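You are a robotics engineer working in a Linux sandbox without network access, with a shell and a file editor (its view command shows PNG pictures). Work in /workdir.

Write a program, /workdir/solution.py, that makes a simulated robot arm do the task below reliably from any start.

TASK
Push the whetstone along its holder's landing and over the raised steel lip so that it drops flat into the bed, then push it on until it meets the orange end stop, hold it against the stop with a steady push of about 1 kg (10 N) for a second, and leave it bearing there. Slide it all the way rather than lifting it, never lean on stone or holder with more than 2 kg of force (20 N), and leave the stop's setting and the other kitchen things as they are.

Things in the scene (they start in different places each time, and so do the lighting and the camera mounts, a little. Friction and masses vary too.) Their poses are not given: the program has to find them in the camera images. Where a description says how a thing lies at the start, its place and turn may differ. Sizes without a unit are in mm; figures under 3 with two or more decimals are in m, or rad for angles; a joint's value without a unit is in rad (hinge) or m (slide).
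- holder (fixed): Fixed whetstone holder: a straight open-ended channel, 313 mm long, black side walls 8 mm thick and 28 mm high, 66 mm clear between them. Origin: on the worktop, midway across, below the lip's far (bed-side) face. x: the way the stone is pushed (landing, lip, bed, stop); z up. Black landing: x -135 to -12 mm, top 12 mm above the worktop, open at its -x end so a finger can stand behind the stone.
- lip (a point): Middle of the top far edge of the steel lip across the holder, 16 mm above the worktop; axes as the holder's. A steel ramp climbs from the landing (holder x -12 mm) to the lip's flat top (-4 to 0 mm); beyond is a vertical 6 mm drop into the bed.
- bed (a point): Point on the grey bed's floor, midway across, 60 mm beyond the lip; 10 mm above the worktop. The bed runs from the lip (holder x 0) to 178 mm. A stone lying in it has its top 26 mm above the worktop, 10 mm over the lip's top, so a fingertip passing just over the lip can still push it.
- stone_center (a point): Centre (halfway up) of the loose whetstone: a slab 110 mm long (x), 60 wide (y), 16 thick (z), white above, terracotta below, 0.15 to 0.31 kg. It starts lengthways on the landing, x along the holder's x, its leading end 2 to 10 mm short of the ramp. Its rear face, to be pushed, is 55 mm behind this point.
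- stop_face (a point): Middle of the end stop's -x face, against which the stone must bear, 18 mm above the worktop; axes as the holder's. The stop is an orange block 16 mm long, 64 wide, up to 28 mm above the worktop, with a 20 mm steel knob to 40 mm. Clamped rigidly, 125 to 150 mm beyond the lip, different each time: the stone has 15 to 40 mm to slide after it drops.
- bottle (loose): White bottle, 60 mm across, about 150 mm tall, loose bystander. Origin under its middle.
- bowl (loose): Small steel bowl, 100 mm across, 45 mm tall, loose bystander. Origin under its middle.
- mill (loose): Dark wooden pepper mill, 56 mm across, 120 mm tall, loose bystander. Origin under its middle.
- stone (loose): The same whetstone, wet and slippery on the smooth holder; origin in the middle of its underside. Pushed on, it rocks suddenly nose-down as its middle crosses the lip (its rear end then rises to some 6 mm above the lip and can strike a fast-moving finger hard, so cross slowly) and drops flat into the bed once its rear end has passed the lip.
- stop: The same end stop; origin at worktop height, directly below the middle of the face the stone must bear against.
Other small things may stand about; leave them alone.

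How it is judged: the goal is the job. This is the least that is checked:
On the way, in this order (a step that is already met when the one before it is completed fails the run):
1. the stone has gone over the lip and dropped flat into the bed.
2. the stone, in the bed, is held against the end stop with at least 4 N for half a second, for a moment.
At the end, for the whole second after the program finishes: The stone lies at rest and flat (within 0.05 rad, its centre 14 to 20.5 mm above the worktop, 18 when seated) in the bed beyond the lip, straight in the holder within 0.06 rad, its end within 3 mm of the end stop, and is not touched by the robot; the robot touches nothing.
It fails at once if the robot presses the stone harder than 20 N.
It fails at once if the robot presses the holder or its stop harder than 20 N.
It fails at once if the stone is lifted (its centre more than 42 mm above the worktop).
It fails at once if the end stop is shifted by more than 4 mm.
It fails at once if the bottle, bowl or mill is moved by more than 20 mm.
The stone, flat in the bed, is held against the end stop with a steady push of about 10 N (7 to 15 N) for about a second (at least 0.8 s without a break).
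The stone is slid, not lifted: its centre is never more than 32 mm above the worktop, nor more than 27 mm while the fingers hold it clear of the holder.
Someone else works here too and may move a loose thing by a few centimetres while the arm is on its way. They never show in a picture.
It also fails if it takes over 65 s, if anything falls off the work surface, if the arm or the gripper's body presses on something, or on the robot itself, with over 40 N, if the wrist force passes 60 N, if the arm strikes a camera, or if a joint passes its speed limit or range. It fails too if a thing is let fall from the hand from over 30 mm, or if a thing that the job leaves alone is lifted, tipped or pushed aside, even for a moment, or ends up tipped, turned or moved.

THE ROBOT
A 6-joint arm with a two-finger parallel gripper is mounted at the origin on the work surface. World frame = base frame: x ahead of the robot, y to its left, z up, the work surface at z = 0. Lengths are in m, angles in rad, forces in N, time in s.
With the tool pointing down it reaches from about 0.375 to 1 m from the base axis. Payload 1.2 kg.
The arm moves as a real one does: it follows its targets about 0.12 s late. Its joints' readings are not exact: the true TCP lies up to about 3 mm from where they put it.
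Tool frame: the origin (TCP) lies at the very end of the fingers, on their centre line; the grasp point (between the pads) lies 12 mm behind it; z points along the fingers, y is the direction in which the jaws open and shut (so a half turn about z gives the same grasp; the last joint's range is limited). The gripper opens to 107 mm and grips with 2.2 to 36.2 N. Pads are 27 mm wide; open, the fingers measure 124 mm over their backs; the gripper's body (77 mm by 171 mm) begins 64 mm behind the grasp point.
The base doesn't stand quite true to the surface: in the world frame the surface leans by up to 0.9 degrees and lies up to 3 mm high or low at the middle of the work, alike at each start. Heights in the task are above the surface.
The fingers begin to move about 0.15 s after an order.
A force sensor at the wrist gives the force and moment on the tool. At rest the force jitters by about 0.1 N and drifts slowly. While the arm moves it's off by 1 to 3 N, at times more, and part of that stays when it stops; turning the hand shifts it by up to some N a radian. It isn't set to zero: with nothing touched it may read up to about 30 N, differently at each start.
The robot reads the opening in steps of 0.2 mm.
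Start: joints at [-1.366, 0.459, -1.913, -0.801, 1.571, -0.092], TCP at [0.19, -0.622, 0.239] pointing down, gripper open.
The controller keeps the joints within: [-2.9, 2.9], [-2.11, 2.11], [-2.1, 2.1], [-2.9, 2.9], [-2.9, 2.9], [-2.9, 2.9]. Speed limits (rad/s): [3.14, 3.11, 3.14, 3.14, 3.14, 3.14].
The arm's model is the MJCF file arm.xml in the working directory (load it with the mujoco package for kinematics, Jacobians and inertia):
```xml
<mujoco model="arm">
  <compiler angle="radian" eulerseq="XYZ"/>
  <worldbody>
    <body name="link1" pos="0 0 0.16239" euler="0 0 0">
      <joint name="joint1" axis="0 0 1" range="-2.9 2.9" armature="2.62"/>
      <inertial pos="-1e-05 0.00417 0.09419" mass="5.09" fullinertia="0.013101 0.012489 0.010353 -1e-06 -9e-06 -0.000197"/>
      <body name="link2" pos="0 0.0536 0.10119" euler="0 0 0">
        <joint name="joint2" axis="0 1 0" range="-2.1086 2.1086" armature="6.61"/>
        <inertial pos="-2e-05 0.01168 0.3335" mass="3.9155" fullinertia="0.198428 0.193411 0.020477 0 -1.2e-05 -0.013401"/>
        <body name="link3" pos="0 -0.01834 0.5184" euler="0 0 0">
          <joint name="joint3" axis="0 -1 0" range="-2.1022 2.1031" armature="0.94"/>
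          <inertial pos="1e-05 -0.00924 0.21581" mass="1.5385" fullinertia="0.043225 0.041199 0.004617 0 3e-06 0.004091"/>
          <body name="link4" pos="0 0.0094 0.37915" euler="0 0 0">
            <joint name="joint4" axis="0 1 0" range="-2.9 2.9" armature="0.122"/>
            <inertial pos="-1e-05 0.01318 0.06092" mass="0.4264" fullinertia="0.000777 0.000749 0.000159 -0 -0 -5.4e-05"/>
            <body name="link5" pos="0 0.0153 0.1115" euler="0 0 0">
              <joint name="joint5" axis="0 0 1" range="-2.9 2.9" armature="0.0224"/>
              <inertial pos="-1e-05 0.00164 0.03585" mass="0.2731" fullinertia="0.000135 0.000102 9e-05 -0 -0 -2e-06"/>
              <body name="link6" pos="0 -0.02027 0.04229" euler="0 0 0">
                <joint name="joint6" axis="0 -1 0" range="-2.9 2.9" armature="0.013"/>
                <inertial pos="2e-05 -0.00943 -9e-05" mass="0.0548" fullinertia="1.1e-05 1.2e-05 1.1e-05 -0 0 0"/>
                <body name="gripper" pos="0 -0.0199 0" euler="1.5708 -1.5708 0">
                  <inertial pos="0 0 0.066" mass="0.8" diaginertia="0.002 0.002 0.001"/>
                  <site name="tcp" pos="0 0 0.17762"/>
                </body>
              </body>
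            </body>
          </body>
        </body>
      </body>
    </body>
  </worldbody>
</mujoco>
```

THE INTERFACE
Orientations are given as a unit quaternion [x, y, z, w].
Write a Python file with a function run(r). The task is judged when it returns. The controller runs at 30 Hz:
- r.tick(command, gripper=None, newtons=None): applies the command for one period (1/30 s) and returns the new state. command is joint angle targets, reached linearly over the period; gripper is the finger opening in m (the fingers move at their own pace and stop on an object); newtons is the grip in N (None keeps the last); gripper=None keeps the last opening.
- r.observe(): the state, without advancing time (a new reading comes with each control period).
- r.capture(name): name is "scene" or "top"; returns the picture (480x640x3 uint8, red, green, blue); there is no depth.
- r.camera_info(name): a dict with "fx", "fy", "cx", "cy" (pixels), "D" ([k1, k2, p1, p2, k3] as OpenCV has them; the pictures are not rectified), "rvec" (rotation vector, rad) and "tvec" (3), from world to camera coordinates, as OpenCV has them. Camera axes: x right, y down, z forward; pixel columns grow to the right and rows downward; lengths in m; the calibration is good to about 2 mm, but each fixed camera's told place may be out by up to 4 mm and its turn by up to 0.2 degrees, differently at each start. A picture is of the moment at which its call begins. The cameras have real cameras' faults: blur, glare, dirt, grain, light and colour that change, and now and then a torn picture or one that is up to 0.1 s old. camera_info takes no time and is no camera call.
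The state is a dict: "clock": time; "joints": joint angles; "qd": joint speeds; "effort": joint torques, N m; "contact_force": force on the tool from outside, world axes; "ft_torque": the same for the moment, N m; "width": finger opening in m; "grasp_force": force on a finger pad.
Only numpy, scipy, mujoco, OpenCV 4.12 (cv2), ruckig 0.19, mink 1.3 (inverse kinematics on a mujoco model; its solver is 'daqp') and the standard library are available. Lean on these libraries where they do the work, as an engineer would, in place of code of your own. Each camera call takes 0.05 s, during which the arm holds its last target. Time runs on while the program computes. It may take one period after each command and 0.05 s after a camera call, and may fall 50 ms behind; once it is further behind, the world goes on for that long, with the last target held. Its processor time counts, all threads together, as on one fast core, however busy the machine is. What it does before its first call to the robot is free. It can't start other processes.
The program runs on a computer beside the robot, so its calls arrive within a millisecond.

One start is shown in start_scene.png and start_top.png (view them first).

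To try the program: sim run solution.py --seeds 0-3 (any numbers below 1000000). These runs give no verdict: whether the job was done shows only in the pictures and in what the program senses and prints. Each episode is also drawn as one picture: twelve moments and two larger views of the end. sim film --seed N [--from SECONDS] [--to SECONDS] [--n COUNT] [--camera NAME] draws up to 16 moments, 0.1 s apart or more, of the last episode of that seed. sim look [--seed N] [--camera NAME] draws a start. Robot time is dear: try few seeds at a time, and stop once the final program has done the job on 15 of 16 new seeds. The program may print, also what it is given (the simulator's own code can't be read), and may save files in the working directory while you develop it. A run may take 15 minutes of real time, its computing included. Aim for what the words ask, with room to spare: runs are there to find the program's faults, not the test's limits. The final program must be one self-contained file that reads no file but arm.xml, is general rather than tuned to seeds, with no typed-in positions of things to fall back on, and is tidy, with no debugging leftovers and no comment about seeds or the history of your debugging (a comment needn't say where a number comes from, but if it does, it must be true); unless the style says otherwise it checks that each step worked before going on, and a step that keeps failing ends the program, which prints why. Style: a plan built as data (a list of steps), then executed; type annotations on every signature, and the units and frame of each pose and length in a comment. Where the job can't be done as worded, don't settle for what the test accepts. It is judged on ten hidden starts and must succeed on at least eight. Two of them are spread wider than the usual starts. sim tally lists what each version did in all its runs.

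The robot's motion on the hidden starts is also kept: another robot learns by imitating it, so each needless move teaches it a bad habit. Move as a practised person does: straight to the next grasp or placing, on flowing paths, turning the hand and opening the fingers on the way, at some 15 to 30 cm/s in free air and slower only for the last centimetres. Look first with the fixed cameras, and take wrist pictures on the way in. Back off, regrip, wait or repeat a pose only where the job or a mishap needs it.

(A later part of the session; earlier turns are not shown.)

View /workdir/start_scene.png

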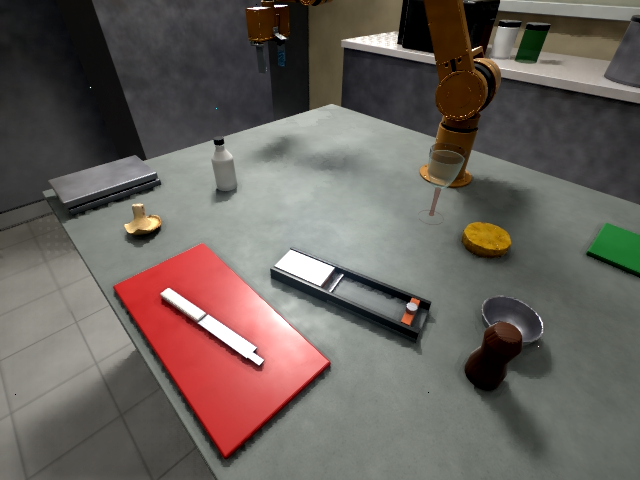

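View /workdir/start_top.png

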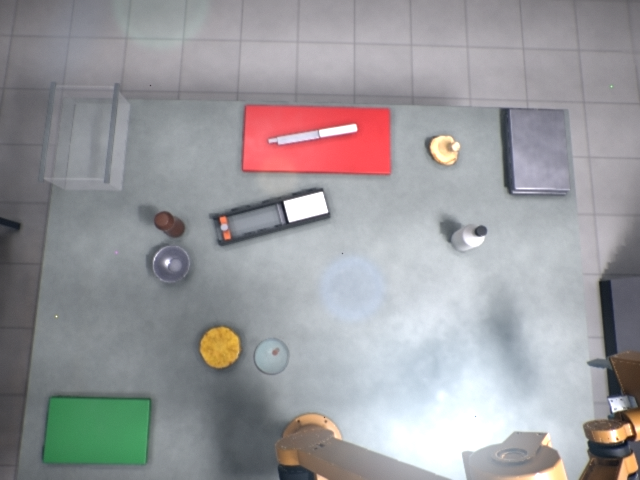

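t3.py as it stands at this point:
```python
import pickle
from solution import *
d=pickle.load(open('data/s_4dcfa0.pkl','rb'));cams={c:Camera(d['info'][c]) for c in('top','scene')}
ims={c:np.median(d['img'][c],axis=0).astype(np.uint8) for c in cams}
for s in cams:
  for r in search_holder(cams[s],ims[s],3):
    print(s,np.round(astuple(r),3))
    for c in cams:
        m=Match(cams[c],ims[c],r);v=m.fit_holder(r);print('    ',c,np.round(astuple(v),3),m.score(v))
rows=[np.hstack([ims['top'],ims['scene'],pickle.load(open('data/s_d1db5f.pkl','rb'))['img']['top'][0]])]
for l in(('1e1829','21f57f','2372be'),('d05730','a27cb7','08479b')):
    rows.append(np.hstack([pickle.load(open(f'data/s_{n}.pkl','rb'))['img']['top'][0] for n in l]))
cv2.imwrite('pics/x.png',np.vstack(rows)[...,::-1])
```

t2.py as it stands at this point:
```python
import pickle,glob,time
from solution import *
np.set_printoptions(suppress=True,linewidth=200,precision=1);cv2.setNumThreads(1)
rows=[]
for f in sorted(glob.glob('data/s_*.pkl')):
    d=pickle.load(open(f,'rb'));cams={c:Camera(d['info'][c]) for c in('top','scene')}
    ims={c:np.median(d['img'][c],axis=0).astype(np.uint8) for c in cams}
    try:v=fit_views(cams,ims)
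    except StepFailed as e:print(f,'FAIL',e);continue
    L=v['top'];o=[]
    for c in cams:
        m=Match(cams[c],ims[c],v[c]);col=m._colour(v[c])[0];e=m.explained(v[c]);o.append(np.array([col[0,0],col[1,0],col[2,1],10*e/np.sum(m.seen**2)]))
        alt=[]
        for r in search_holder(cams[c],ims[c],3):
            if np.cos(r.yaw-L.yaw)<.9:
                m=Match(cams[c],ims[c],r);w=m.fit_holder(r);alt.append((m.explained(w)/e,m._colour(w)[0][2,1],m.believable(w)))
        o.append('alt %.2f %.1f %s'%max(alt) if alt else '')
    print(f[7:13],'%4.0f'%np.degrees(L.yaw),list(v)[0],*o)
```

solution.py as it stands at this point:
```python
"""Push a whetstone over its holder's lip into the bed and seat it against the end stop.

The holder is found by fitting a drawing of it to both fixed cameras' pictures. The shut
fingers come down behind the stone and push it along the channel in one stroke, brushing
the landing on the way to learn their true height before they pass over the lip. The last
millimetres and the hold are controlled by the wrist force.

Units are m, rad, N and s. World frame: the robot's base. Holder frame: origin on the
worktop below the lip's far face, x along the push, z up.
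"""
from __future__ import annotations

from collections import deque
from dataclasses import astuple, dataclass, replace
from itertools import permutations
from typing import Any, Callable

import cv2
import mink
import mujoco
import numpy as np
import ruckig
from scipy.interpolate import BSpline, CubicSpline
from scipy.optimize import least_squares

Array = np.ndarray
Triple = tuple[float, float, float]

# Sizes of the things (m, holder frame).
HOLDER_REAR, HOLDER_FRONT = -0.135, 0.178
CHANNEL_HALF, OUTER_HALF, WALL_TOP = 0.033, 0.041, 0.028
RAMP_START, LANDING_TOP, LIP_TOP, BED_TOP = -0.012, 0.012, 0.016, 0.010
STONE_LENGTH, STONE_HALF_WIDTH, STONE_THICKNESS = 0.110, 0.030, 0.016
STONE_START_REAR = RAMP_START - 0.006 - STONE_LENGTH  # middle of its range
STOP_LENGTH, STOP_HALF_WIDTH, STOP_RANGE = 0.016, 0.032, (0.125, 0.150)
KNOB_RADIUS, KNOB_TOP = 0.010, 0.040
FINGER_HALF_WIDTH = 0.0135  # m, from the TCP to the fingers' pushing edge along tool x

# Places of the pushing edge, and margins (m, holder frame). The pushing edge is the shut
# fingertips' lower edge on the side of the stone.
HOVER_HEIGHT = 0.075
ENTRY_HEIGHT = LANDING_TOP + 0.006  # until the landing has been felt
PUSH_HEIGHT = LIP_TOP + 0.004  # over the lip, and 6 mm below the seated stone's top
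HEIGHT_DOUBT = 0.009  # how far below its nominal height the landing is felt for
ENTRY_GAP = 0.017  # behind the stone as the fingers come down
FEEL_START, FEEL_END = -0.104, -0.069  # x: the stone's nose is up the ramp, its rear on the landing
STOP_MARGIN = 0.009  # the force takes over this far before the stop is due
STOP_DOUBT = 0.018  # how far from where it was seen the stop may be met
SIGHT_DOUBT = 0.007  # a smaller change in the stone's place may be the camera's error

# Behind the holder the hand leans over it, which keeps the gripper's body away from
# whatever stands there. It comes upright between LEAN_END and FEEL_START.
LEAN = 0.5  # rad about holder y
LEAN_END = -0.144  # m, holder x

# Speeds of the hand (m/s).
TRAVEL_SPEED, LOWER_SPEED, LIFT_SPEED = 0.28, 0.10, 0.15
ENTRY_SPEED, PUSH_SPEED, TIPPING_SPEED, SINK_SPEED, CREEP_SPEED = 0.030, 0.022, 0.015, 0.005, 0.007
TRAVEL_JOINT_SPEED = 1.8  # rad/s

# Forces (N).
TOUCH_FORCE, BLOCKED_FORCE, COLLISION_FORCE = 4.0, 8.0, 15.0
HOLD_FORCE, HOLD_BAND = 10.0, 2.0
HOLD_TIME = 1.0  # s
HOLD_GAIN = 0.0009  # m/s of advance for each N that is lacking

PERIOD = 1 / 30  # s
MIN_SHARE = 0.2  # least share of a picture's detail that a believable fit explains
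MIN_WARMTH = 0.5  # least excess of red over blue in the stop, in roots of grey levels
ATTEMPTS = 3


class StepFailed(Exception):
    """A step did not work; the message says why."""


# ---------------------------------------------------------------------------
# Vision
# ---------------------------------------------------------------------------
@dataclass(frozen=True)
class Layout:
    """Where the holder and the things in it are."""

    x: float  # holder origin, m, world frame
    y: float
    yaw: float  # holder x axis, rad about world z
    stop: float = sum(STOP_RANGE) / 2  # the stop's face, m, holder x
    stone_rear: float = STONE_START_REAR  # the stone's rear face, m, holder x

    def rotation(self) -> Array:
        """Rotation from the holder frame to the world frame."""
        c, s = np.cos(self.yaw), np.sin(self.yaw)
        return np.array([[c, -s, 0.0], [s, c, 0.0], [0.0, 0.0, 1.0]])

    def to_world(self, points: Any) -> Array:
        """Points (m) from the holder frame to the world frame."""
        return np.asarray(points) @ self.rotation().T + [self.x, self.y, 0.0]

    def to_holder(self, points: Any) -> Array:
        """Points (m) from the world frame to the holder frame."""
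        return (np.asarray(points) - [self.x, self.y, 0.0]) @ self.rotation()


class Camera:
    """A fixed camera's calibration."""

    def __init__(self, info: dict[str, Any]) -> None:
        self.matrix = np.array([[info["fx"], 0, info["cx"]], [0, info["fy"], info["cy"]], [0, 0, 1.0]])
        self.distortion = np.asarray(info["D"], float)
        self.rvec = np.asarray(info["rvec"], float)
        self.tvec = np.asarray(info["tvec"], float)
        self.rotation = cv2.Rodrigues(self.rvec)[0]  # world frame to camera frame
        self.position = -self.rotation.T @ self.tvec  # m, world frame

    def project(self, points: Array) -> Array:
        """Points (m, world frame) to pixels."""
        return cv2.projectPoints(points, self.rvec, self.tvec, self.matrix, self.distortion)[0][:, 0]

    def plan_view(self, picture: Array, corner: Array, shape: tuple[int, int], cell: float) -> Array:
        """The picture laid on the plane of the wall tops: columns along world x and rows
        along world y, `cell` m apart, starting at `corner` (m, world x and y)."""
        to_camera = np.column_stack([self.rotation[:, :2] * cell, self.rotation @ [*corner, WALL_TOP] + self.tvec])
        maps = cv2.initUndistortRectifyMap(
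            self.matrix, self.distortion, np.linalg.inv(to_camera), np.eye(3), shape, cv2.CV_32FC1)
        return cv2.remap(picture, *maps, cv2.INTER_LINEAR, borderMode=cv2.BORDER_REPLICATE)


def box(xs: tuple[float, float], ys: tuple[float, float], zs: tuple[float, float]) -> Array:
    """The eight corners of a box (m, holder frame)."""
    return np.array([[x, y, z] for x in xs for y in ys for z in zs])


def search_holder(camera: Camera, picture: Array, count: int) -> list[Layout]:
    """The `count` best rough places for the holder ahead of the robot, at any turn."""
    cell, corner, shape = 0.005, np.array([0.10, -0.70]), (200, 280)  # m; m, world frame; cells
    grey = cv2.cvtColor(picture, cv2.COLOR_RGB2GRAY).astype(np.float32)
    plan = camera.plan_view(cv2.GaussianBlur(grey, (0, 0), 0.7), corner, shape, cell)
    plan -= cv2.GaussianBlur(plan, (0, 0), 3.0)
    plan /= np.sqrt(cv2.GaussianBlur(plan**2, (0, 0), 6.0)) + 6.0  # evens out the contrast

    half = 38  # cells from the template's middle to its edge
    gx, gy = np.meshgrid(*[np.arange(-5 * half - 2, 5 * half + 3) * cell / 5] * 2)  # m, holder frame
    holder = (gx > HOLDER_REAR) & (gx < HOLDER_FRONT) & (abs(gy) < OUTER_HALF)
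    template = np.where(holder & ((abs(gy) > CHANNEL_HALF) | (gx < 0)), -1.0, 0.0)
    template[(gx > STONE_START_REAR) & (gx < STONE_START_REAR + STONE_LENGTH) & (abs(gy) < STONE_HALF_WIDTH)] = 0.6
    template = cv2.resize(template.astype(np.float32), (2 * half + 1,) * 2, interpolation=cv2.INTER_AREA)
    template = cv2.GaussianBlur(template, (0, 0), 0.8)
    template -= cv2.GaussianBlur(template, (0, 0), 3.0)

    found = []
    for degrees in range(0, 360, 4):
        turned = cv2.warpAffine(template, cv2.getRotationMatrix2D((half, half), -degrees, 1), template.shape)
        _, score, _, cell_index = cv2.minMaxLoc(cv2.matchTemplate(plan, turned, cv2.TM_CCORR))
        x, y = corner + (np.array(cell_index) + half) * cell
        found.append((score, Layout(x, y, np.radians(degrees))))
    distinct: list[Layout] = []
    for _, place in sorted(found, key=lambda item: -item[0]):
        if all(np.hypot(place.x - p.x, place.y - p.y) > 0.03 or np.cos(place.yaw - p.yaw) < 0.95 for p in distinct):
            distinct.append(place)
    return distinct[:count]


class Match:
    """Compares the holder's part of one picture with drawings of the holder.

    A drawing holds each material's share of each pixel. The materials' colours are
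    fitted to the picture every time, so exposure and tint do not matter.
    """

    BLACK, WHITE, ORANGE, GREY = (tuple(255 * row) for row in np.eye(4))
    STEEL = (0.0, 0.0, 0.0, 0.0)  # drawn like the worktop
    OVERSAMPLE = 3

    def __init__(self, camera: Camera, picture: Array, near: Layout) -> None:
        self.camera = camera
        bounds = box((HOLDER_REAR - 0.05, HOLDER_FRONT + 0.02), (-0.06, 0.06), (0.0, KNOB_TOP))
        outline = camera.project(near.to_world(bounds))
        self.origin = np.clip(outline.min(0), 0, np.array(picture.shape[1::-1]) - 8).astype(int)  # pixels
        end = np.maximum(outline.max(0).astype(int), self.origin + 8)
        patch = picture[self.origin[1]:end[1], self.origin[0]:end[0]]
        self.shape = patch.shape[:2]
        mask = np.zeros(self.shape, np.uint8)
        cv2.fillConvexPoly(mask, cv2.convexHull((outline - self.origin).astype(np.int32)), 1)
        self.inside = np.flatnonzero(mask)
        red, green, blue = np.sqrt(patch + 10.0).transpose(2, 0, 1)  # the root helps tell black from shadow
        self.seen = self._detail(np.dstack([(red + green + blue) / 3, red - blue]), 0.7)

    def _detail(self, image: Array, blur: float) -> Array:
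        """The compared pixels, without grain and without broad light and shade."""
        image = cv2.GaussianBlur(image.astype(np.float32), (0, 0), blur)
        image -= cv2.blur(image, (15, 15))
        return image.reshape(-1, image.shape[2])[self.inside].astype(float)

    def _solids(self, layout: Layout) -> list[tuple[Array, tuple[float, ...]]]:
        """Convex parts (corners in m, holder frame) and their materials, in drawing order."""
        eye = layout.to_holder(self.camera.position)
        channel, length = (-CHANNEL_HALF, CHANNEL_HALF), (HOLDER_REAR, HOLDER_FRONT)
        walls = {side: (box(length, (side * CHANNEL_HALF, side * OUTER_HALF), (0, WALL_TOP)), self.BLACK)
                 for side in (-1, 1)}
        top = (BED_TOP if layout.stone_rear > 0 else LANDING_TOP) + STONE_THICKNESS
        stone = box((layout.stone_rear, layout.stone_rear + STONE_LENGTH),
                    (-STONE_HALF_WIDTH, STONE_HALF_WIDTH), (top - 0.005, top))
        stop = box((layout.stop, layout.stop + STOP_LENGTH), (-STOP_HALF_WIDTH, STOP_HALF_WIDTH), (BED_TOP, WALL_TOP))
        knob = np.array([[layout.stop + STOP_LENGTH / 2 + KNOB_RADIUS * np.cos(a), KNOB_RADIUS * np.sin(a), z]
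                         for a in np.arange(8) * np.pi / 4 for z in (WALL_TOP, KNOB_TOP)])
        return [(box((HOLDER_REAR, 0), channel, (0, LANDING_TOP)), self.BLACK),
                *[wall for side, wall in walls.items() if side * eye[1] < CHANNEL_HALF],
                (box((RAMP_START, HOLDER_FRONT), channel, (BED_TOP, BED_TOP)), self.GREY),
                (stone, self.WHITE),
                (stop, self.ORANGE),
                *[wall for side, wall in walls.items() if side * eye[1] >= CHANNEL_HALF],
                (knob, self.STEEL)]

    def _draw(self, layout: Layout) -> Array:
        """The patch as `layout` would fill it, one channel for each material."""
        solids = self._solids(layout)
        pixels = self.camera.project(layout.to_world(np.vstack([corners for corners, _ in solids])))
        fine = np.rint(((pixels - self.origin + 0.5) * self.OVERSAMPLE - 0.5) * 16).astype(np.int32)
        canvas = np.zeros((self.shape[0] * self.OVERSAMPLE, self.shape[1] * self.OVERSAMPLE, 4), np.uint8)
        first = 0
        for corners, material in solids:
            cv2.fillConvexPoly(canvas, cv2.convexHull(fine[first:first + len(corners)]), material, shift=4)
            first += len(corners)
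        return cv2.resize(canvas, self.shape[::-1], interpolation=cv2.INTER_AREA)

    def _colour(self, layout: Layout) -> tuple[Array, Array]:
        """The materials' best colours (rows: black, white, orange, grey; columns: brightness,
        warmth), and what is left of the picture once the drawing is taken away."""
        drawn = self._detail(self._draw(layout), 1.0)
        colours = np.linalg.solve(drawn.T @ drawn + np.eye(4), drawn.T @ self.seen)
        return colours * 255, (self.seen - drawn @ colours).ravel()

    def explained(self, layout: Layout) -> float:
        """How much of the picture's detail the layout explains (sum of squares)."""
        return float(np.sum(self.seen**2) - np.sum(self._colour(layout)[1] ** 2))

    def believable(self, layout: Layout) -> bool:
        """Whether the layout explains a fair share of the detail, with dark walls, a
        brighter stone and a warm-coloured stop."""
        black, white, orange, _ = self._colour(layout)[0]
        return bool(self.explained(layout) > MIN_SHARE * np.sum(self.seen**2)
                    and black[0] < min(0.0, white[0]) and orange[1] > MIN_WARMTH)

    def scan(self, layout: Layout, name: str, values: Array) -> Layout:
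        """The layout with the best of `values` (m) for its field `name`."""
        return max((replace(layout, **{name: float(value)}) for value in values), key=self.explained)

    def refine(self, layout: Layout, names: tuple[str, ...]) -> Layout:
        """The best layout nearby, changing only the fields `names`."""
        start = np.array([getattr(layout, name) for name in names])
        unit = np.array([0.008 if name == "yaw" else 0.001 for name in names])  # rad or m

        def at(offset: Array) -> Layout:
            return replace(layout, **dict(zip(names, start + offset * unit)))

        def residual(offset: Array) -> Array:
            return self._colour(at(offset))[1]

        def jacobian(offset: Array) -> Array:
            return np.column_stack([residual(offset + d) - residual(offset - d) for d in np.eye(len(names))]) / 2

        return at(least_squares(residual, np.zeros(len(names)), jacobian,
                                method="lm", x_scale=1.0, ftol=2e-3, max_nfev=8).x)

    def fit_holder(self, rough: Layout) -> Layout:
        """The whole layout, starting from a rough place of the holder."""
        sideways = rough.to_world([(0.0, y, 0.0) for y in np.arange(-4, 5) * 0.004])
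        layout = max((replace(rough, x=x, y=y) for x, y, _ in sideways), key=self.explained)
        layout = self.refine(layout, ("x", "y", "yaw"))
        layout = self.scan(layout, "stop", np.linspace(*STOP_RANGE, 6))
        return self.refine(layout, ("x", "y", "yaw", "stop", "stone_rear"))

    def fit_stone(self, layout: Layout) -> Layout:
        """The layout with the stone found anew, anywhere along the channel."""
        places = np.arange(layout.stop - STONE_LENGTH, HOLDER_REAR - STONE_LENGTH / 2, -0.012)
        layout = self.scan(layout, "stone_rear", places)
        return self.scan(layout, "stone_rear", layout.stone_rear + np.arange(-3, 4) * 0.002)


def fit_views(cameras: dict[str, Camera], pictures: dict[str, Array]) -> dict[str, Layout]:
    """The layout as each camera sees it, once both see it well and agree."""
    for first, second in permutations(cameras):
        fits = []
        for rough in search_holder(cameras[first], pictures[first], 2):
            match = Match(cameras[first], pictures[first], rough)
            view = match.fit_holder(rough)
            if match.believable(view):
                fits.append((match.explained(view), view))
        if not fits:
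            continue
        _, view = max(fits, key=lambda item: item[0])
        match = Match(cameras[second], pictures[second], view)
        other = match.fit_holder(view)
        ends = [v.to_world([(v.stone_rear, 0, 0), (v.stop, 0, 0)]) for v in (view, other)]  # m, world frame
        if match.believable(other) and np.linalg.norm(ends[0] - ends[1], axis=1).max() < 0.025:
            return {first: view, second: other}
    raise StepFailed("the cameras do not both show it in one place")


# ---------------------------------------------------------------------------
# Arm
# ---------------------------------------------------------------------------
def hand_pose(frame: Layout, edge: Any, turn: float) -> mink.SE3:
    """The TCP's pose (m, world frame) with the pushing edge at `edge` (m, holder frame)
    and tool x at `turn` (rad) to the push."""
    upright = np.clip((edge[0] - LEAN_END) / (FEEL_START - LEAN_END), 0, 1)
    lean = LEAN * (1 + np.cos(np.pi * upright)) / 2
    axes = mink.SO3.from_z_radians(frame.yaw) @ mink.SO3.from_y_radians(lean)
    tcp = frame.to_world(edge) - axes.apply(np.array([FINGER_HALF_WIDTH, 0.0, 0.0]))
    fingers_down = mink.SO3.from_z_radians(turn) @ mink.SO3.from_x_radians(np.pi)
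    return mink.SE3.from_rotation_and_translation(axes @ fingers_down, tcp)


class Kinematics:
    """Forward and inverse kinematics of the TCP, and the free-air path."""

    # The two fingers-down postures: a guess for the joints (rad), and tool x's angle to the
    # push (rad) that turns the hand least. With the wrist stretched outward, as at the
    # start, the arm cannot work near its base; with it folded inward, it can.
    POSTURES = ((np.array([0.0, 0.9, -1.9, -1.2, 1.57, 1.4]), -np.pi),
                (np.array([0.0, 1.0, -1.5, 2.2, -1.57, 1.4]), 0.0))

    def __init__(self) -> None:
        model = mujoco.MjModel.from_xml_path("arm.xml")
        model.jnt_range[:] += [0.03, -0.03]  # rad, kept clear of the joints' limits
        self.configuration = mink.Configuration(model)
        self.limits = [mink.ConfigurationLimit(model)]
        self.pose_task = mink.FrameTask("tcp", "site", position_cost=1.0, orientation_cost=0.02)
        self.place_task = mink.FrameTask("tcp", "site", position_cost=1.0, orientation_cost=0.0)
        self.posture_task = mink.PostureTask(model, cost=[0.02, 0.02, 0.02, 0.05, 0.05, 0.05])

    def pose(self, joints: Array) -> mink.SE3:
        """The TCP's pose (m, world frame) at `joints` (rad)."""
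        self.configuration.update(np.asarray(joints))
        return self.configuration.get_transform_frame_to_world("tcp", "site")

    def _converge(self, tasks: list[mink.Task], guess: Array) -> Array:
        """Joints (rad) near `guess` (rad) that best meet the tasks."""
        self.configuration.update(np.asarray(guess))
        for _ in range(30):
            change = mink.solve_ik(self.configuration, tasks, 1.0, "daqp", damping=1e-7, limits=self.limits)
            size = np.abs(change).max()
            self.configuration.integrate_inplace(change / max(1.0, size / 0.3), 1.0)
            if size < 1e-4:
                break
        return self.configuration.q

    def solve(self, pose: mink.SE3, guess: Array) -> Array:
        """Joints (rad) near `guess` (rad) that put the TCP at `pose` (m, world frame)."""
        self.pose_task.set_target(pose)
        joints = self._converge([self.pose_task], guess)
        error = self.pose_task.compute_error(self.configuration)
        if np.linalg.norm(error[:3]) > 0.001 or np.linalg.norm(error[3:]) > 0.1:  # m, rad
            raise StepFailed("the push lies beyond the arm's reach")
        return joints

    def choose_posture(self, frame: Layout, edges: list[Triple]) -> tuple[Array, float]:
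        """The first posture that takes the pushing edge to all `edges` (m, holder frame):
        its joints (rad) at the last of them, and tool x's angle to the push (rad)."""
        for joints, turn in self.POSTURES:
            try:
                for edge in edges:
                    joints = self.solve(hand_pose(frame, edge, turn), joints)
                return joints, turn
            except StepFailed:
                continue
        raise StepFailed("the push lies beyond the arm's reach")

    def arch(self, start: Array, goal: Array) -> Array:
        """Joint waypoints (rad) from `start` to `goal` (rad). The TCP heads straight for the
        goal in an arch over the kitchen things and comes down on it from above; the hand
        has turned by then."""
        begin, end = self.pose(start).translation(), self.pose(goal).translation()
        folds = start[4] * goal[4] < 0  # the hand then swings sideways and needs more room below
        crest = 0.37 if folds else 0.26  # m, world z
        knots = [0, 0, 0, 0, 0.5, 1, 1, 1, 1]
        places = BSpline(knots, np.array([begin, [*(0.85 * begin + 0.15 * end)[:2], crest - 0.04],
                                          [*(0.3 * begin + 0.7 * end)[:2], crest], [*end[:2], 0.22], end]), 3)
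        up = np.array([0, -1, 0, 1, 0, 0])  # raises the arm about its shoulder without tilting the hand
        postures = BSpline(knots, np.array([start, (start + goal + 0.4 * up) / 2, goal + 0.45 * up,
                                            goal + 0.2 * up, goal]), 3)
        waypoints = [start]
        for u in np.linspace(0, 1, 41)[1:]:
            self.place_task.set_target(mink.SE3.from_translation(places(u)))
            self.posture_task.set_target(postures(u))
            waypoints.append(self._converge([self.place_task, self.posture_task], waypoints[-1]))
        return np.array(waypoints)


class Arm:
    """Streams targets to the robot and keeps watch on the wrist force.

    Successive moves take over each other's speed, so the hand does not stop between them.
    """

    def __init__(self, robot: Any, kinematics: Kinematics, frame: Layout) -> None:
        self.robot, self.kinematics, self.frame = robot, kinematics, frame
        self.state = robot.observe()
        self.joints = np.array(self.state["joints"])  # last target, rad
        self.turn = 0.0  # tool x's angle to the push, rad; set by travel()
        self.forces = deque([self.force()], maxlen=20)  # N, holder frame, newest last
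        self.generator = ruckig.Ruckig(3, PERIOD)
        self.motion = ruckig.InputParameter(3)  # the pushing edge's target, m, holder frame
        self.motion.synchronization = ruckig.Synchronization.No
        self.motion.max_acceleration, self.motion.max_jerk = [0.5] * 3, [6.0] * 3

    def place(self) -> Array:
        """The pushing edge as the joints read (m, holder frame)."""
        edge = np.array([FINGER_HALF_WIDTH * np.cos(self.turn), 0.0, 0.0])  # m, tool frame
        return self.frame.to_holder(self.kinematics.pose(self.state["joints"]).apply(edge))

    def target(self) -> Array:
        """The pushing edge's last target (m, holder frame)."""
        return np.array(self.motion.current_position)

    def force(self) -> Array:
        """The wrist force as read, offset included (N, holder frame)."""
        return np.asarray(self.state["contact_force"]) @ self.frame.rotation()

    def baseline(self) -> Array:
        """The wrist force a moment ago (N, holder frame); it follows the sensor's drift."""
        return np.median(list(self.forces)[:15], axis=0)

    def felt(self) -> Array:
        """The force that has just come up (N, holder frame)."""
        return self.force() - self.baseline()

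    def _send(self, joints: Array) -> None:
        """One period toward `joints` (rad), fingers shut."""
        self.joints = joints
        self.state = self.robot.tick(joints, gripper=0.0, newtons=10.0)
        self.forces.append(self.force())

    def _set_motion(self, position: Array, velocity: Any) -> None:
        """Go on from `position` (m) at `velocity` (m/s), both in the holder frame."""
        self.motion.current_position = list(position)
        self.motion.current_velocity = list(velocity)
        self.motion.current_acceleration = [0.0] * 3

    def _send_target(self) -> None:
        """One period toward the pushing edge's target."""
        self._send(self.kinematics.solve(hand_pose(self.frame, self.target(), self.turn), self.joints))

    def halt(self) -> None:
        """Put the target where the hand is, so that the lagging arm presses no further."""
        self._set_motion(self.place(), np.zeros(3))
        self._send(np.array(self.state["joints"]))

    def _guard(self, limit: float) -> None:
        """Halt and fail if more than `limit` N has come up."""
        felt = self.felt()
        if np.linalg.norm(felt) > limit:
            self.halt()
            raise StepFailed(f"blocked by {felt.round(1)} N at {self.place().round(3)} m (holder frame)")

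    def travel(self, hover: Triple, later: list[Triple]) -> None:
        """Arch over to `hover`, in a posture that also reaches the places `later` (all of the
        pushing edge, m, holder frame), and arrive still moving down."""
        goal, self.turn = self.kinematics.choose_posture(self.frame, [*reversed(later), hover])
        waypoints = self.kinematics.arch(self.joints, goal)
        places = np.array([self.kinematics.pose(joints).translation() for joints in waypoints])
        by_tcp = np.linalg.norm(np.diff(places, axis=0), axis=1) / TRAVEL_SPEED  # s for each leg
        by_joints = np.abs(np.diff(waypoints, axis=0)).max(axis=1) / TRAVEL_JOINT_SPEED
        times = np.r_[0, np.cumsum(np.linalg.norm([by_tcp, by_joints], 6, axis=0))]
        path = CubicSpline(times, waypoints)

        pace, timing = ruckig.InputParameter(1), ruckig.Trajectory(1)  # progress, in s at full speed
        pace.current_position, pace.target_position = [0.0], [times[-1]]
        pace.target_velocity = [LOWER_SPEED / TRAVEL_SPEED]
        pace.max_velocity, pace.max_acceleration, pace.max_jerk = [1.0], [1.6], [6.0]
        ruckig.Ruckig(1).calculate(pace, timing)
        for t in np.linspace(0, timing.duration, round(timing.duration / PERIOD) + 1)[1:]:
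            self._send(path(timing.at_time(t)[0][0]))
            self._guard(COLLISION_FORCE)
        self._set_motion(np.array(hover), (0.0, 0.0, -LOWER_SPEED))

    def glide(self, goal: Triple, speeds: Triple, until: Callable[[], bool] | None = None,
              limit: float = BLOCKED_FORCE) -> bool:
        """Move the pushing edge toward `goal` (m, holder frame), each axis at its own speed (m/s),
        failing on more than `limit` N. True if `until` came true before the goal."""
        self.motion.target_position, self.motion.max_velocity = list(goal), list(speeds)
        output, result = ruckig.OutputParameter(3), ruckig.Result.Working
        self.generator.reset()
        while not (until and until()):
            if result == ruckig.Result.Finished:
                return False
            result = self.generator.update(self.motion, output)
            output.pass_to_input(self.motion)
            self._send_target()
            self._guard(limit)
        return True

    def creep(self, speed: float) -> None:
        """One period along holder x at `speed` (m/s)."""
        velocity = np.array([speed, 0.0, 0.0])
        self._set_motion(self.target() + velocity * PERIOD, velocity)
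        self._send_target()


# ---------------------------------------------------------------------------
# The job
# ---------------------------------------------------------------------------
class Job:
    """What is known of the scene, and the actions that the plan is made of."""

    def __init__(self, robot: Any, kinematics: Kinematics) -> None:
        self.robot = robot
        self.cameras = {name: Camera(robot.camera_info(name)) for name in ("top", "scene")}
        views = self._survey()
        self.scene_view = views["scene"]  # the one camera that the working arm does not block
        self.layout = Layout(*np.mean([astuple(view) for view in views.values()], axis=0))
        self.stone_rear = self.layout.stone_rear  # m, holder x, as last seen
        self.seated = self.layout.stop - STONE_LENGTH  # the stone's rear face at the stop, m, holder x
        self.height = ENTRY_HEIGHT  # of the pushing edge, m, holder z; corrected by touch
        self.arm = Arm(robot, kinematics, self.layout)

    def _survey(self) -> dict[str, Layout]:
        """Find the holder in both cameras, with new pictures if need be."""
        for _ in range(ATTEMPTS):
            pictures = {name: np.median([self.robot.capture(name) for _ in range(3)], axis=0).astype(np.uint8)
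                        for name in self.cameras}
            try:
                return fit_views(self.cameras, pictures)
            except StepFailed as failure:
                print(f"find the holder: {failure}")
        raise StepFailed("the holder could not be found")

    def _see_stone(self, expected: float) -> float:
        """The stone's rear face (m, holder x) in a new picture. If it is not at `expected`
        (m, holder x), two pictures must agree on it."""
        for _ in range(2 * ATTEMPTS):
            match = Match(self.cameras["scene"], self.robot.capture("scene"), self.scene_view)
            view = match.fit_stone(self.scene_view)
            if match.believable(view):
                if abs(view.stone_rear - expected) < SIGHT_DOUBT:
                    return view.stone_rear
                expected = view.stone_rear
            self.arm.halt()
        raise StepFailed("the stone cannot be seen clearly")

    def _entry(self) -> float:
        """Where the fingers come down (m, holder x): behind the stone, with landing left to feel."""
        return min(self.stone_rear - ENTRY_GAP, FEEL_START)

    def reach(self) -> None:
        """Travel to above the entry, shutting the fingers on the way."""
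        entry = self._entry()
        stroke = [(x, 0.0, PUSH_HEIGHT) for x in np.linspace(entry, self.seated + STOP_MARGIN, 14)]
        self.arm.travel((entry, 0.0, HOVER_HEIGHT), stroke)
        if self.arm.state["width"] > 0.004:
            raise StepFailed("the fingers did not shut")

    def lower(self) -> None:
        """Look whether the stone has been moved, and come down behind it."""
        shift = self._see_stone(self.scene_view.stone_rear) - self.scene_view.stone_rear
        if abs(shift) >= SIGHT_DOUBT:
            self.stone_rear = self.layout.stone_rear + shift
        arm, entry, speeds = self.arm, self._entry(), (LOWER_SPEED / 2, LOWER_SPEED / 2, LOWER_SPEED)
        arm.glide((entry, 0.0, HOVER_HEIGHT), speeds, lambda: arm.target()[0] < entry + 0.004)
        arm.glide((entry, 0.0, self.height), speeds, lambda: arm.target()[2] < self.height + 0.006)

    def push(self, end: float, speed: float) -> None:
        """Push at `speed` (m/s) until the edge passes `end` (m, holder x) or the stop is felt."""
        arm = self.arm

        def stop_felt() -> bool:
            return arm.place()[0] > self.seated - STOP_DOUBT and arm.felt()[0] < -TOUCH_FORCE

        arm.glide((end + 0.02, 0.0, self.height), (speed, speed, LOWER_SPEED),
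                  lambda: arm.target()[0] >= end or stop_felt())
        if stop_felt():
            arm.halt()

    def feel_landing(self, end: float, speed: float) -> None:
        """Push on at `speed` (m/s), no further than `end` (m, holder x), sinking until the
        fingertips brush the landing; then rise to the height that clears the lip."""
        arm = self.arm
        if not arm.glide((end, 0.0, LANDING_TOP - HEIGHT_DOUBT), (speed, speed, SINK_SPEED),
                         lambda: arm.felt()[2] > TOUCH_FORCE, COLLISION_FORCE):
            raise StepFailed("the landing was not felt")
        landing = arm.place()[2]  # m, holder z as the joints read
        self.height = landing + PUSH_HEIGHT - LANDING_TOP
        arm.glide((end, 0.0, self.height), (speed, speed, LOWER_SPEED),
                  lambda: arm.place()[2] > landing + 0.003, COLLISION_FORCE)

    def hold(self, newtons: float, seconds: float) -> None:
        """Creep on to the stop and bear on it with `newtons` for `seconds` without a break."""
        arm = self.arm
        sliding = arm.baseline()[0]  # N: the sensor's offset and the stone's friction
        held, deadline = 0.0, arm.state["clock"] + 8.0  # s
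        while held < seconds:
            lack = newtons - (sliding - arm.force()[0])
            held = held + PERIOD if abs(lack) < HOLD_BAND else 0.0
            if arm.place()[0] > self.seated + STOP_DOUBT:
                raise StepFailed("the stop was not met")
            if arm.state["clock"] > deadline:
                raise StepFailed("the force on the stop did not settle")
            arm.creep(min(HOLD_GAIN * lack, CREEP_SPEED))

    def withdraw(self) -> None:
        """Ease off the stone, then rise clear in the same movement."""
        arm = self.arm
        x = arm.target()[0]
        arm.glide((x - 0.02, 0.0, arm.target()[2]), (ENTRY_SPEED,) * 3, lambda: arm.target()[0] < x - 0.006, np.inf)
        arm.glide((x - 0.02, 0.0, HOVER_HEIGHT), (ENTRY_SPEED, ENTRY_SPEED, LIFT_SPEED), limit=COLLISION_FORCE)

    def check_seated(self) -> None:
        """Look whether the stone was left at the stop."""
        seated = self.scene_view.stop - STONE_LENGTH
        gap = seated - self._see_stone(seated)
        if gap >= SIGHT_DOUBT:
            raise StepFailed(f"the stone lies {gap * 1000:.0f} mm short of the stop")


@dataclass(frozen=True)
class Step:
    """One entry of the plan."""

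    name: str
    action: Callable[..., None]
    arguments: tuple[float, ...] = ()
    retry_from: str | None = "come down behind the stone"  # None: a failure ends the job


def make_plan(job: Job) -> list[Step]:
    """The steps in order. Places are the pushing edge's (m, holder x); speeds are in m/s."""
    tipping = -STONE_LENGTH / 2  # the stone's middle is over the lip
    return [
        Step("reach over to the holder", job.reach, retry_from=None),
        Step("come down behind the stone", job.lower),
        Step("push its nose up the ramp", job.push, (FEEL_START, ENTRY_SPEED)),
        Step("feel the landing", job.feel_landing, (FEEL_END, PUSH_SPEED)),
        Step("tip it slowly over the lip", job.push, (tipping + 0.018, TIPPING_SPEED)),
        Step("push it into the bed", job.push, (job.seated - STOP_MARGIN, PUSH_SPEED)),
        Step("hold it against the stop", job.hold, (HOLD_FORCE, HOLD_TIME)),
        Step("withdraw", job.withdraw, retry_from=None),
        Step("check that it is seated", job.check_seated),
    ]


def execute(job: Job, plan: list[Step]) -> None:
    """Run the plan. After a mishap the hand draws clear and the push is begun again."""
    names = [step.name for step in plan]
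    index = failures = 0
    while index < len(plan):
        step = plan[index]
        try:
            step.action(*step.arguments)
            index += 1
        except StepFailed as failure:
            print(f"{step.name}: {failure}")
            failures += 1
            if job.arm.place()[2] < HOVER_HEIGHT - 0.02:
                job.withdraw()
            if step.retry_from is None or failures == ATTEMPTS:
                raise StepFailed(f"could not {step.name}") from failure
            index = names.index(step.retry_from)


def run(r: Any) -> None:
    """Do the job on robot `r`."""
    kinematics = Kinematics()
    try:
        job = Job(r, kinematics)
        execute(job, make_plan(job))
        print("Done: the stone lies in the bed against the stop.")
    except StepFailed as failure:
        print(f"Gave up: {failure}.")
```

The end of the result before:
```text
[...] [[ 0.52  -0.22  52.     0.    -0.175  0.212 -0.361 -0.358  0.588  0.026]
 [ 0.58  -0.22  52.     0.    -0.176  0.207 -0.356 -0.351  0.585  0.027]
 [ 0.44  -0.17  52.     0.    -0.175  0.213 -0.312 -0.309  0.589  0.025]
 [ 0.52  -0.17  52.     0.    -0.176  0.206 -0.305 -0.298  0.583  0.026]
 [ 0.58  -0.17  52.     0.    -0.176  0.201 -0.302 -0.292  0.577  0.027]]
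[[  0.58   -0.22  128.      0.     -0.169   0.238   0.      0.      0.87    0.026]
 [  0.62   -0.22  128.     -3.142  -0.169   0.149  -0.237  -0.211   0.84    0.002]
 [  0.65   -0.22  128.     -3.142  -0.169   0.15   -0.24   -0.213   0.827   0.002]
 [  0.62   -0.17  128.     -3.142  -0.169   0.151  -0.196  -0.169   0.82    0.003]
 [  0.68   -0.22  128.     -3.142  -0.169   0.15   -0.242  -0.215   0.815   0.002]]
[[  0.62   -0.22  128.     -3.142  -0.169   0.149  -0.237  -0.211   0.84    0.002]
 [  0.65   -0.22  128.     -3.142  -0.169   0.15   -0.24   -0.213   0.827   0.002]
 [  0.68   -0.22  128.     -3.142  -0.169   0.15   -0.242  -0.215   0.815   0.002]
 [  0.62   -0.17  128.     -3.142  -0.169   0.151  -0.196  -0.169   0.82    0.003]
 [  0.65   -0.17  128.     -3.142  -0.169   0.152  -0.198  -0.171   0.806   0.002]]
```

```bash
cd /workdir; cat > t3.py <<'E'
import pickle
from solution import *
np.set_printoptions(precision=3,suppress=True)
rows=[]
for n in('2eb900','d1db5f'):
  d=pickle.load(open(f'data/s_{n}.pkl','rb'));cams={c:Camera(d['info'][c]) for c in('top','scene')}
  ims={c:np.median(d['img'][c],axis=0).astype(np.uint8) for c in cams}
  r=search_holder(cams['top'],ims['top'],1)[0];row=[]
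  for c in cams:
        m=Match(cams[c],ims[c],r);v=m.fit_holder(r);print(n,c,np.array(astuple(v)),m._colour(v)[0].ravel(),m.explained(v)/np.sum(m.seen**2))
        im=cv2.resize(ims[c],None,fx=4,fy=4,interpolation=cv2.INTER_CUBIC)
        for P,_ in m._solids(v)[2:]:
            cv2.polylines(im,[cv2.convexHull(((cams[c].project(v.to_world(P))+.5)*4-.5).round().astype(np.int32))],True,(0,255,0),1)
        u,w=(cams[c].project(v.to_world([[0.03,0,0.02]]))[0]*4).astype(int);row.append(im[w-220:w+220,u-380:u+380])
  rows.append(np.hstack(row))
cv2.imwrite('pics/x.png',np.vstack(rows)[...,::-1])
E
python t3.py
```

View /workdir/pics/x.png

```text
2eb900 top [ 0.465  0.137  1.977  0.142 -0.121] [-2.381 -0.603  1.903  0.208 -0.534  0.19  -1.157 -0.387] 0.746352412135367
2eb900 scene [ 0.465  0.143  1.961  0.134 -0.127] [-8.065 -0.912  3.506 -2.231  2.02   5.876 -1.402 -0.201] 0.8286136476158379
d1db5f top [ 0.599  0.045  1.61   0.128 -0.128] [-3.338 -0.149  3.291 -0.717 -0.842  0.195  1.179  0.046] 0.6029540785105814
d1db5f scene [ 0.594  0.035  1.575  0.141 -0.129] [-6.645  0.045  3.379 -0.491 -0.17   6.266  0.643 -0.556] 0.8094678813689932
```

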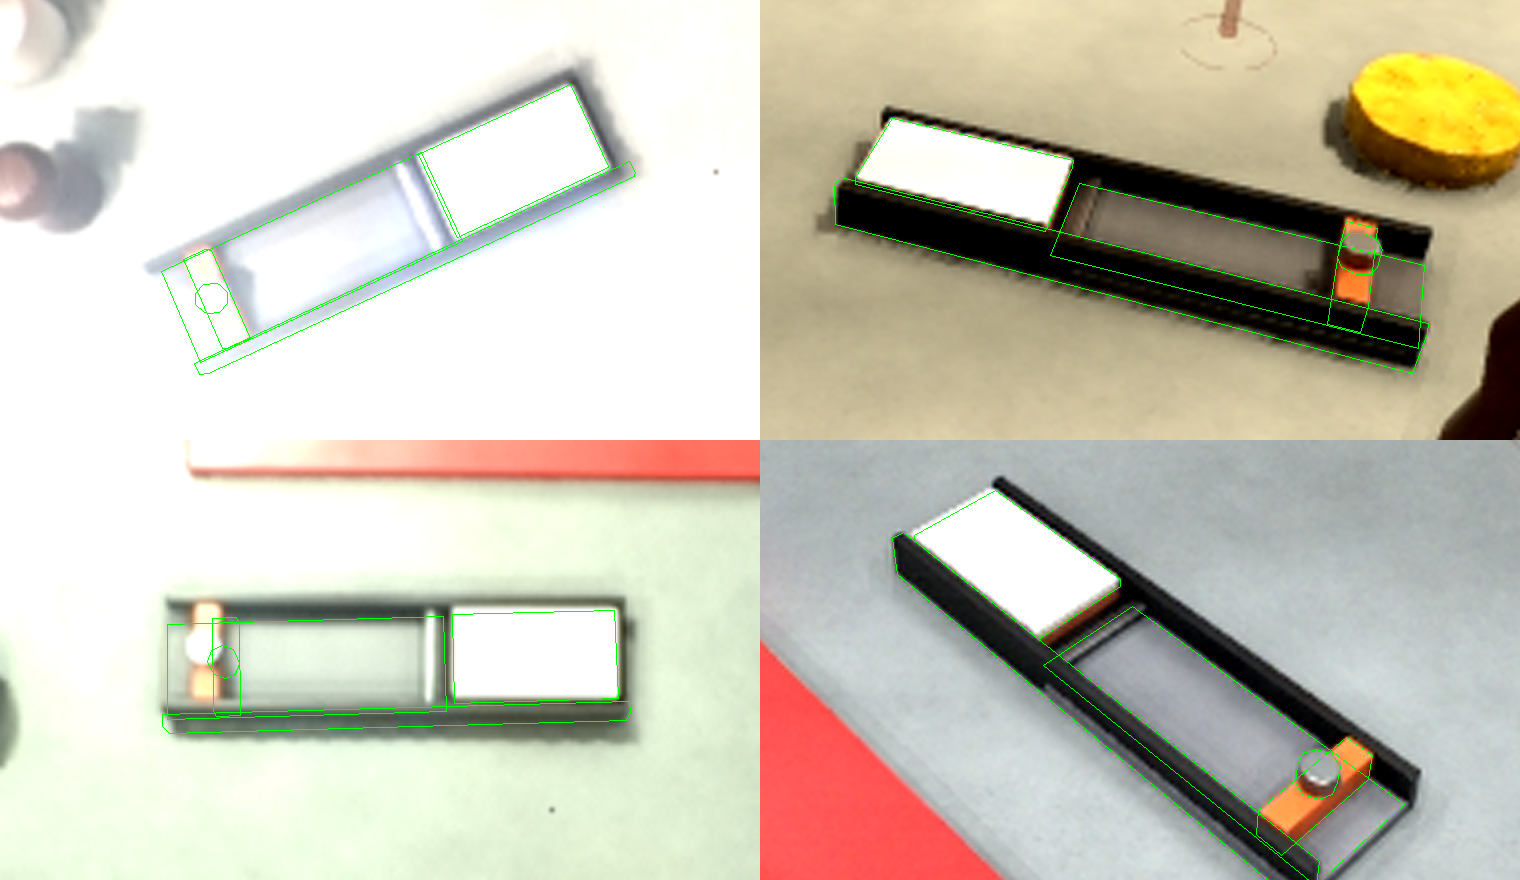

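```bash
cd /workdir; python - <<'E'
s=open('solution.py').read()
def rep(a,b):
    global s
    assert s.count(a)==1,a
    s=s.replace(a,b)
def between(a,b,new):
    global s
    i=s.index(a);j=s.index(b,i);s=s[:i]+new+s[j:]
between('    def believable','    def refine','''    def warmth(self, layout: Layout) -> float:
        """How much redder than blue the picture is where the layout has the stop."""
        return float(self._colour(layout)[0][2, 1])

    def believable(self, layout: Layout) -> bool:
        """Whether the layout explains a fair share of the detail, with dark walls and a brighter stone."""
        black, white = self._colour(layout)[0][:2, 0]
        return bool(self.explained(layout) > MIN_SHARE * np.sum(self.seen**2) and black < min(0.0, white))

''')
rep('''self.scan(layout, "stop", np.linspace(*STOP_RANGE, 6))''','''max((replace(layout, stop=x) for x in np.linspace(*STOP_RANGE, 6)), key=self.warmth)''')
between('        places = np.arange(layout.stop','\n\ndef fit_views','''        coarse = np.arange(layout.stop - STONE_LENGTH, HOLDER_REAR - STONE_LENGTH / 2, -0.012)  # m, holder x
        layout = max((replace(layout, stone_rear=x) for x in coarse), key=self.explained)
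        fine = layout.stone_rear + np.arange(-3, 4) * 0.002
        return max((replace(layout, stone_rear=x) for x in fine), key=self.explained)
''')
between('    for first, second in permutations','    raise StepFailed("the cameras','''
    def fit(name: str, rough: Layout) -> tuple[Match, Layout]:
        match = Match(cameras[name], pictures[name], rough)
        return match, match.fit_holder(rough)

    for first, second in permutations(cameras):
        candidates = [fit(first, rough) for rough in search_holder(cameras[first], pictures[first], 2)]
        best = max(candidates, key=lambda candidate: candidate[0].explained(candidate[1]))
        fits = {first: best, second: fit(second, best[1])}
        # Glare can bleach the stop in one picture; the other then supplies its place.
        stops = {name: view.stop for name, (match, view) in fits.items() if match.warmth(view) > MIN_WARMTH}
        if stops and all(match.believable(view) for match, view in fits.values()):
            views = {name: replace(view, stop=stops.get(name, min(stops.values()))) for name, (_, view) in fits.items()}
            ends = [view.to_world([(view.stone_rear, 0, 0), (view.stop, 0, 0)]) for view in views.values()]
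            if np.linalg.norm(ends[0] - ends[1], axis=1).max() < 0.025:  # m
                return views
''')
rep("MIN_WARMTH = 0.5","MIN_WARMTH = 1.0")
open('solution.py','w').write(s)
E
cat > t2.py <<'E'
import pickle,glob,time
from solution import *
np.set_printoptions(suppress=True,linewidth=200,precision=1);cv2.setNumThreads(1)
rows=[]
for f in sorted(glob.glob('data/s_*.pkl')):
    d=pickle.load(open(f,'rb'));cams={c:Camera(d['info'][c]) for c in('top','scene')}
    ims={c:np.median(d['img'][c],axis=0).astype(np.uint8) for c in cams}
    try:v=fit_views(cams,ims)
    except StepFailed as e:print(f,'FAIL',e);continue
    L=Layout(*np.mean([astuple(x) for x in v.values()],0))
    e=[L.to_holder(x.to_world([[x.stone_rear,0,0],[x.stop,0,0]])) for x in v.values()]
    rows.append([np.degrees(L.yaw),L.stop*1e3,L.stone_rear*1e3,*((e[0]-e[1])[:,:2]*1e3).ravel(),list(v)[0]=='top'])
rows=np.array(rows);print(len(rows),rows.min(0),rows.max(0),rows.std(0),sep='\n')
E
OMP_NUM_THREADS=1 python t2.py; python - <<'E'
import pickle,glob,os
# which probe seeds have the holder far toward -y: order of writing approximates the seed
fs=sorted(glob.glob('/workdir/data/s_*.pkl'),key=os.path.getmtime)
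for n in('1e1829','21f57f','2372be','2eb900','d1db5f','4dcfa0','a27cb7'):print(n,[i-12+100 for i,f in enumerate(fs) if n in f],pickle.load(open(f'/workdir/data/s_{n}.pkl','rb'))['info']['top']['tvec'][2])
E
```

```text
52
[  64.4  124.8 -133.9   -8.9  -10.6   -8.8   -7.2    1. ]
[ 115.4  150.2 -121.4   10.5    7.5   11.5   13.3    1. ]
[15.6  7.5  3.3  5.   4.   5.   4.4  0. ]
1e1829 [112] 1.1200399965336358
21f57f [129] 1.1324271142298035
2372be [139] 1.1455109343685257
2eb900 [117] 1.1161087248840733
d1db5f [106] 1.1011789739025846
4dcfa0 [111] 1.1170208259309995
a27cb7 [126] 1.126056701145652
```

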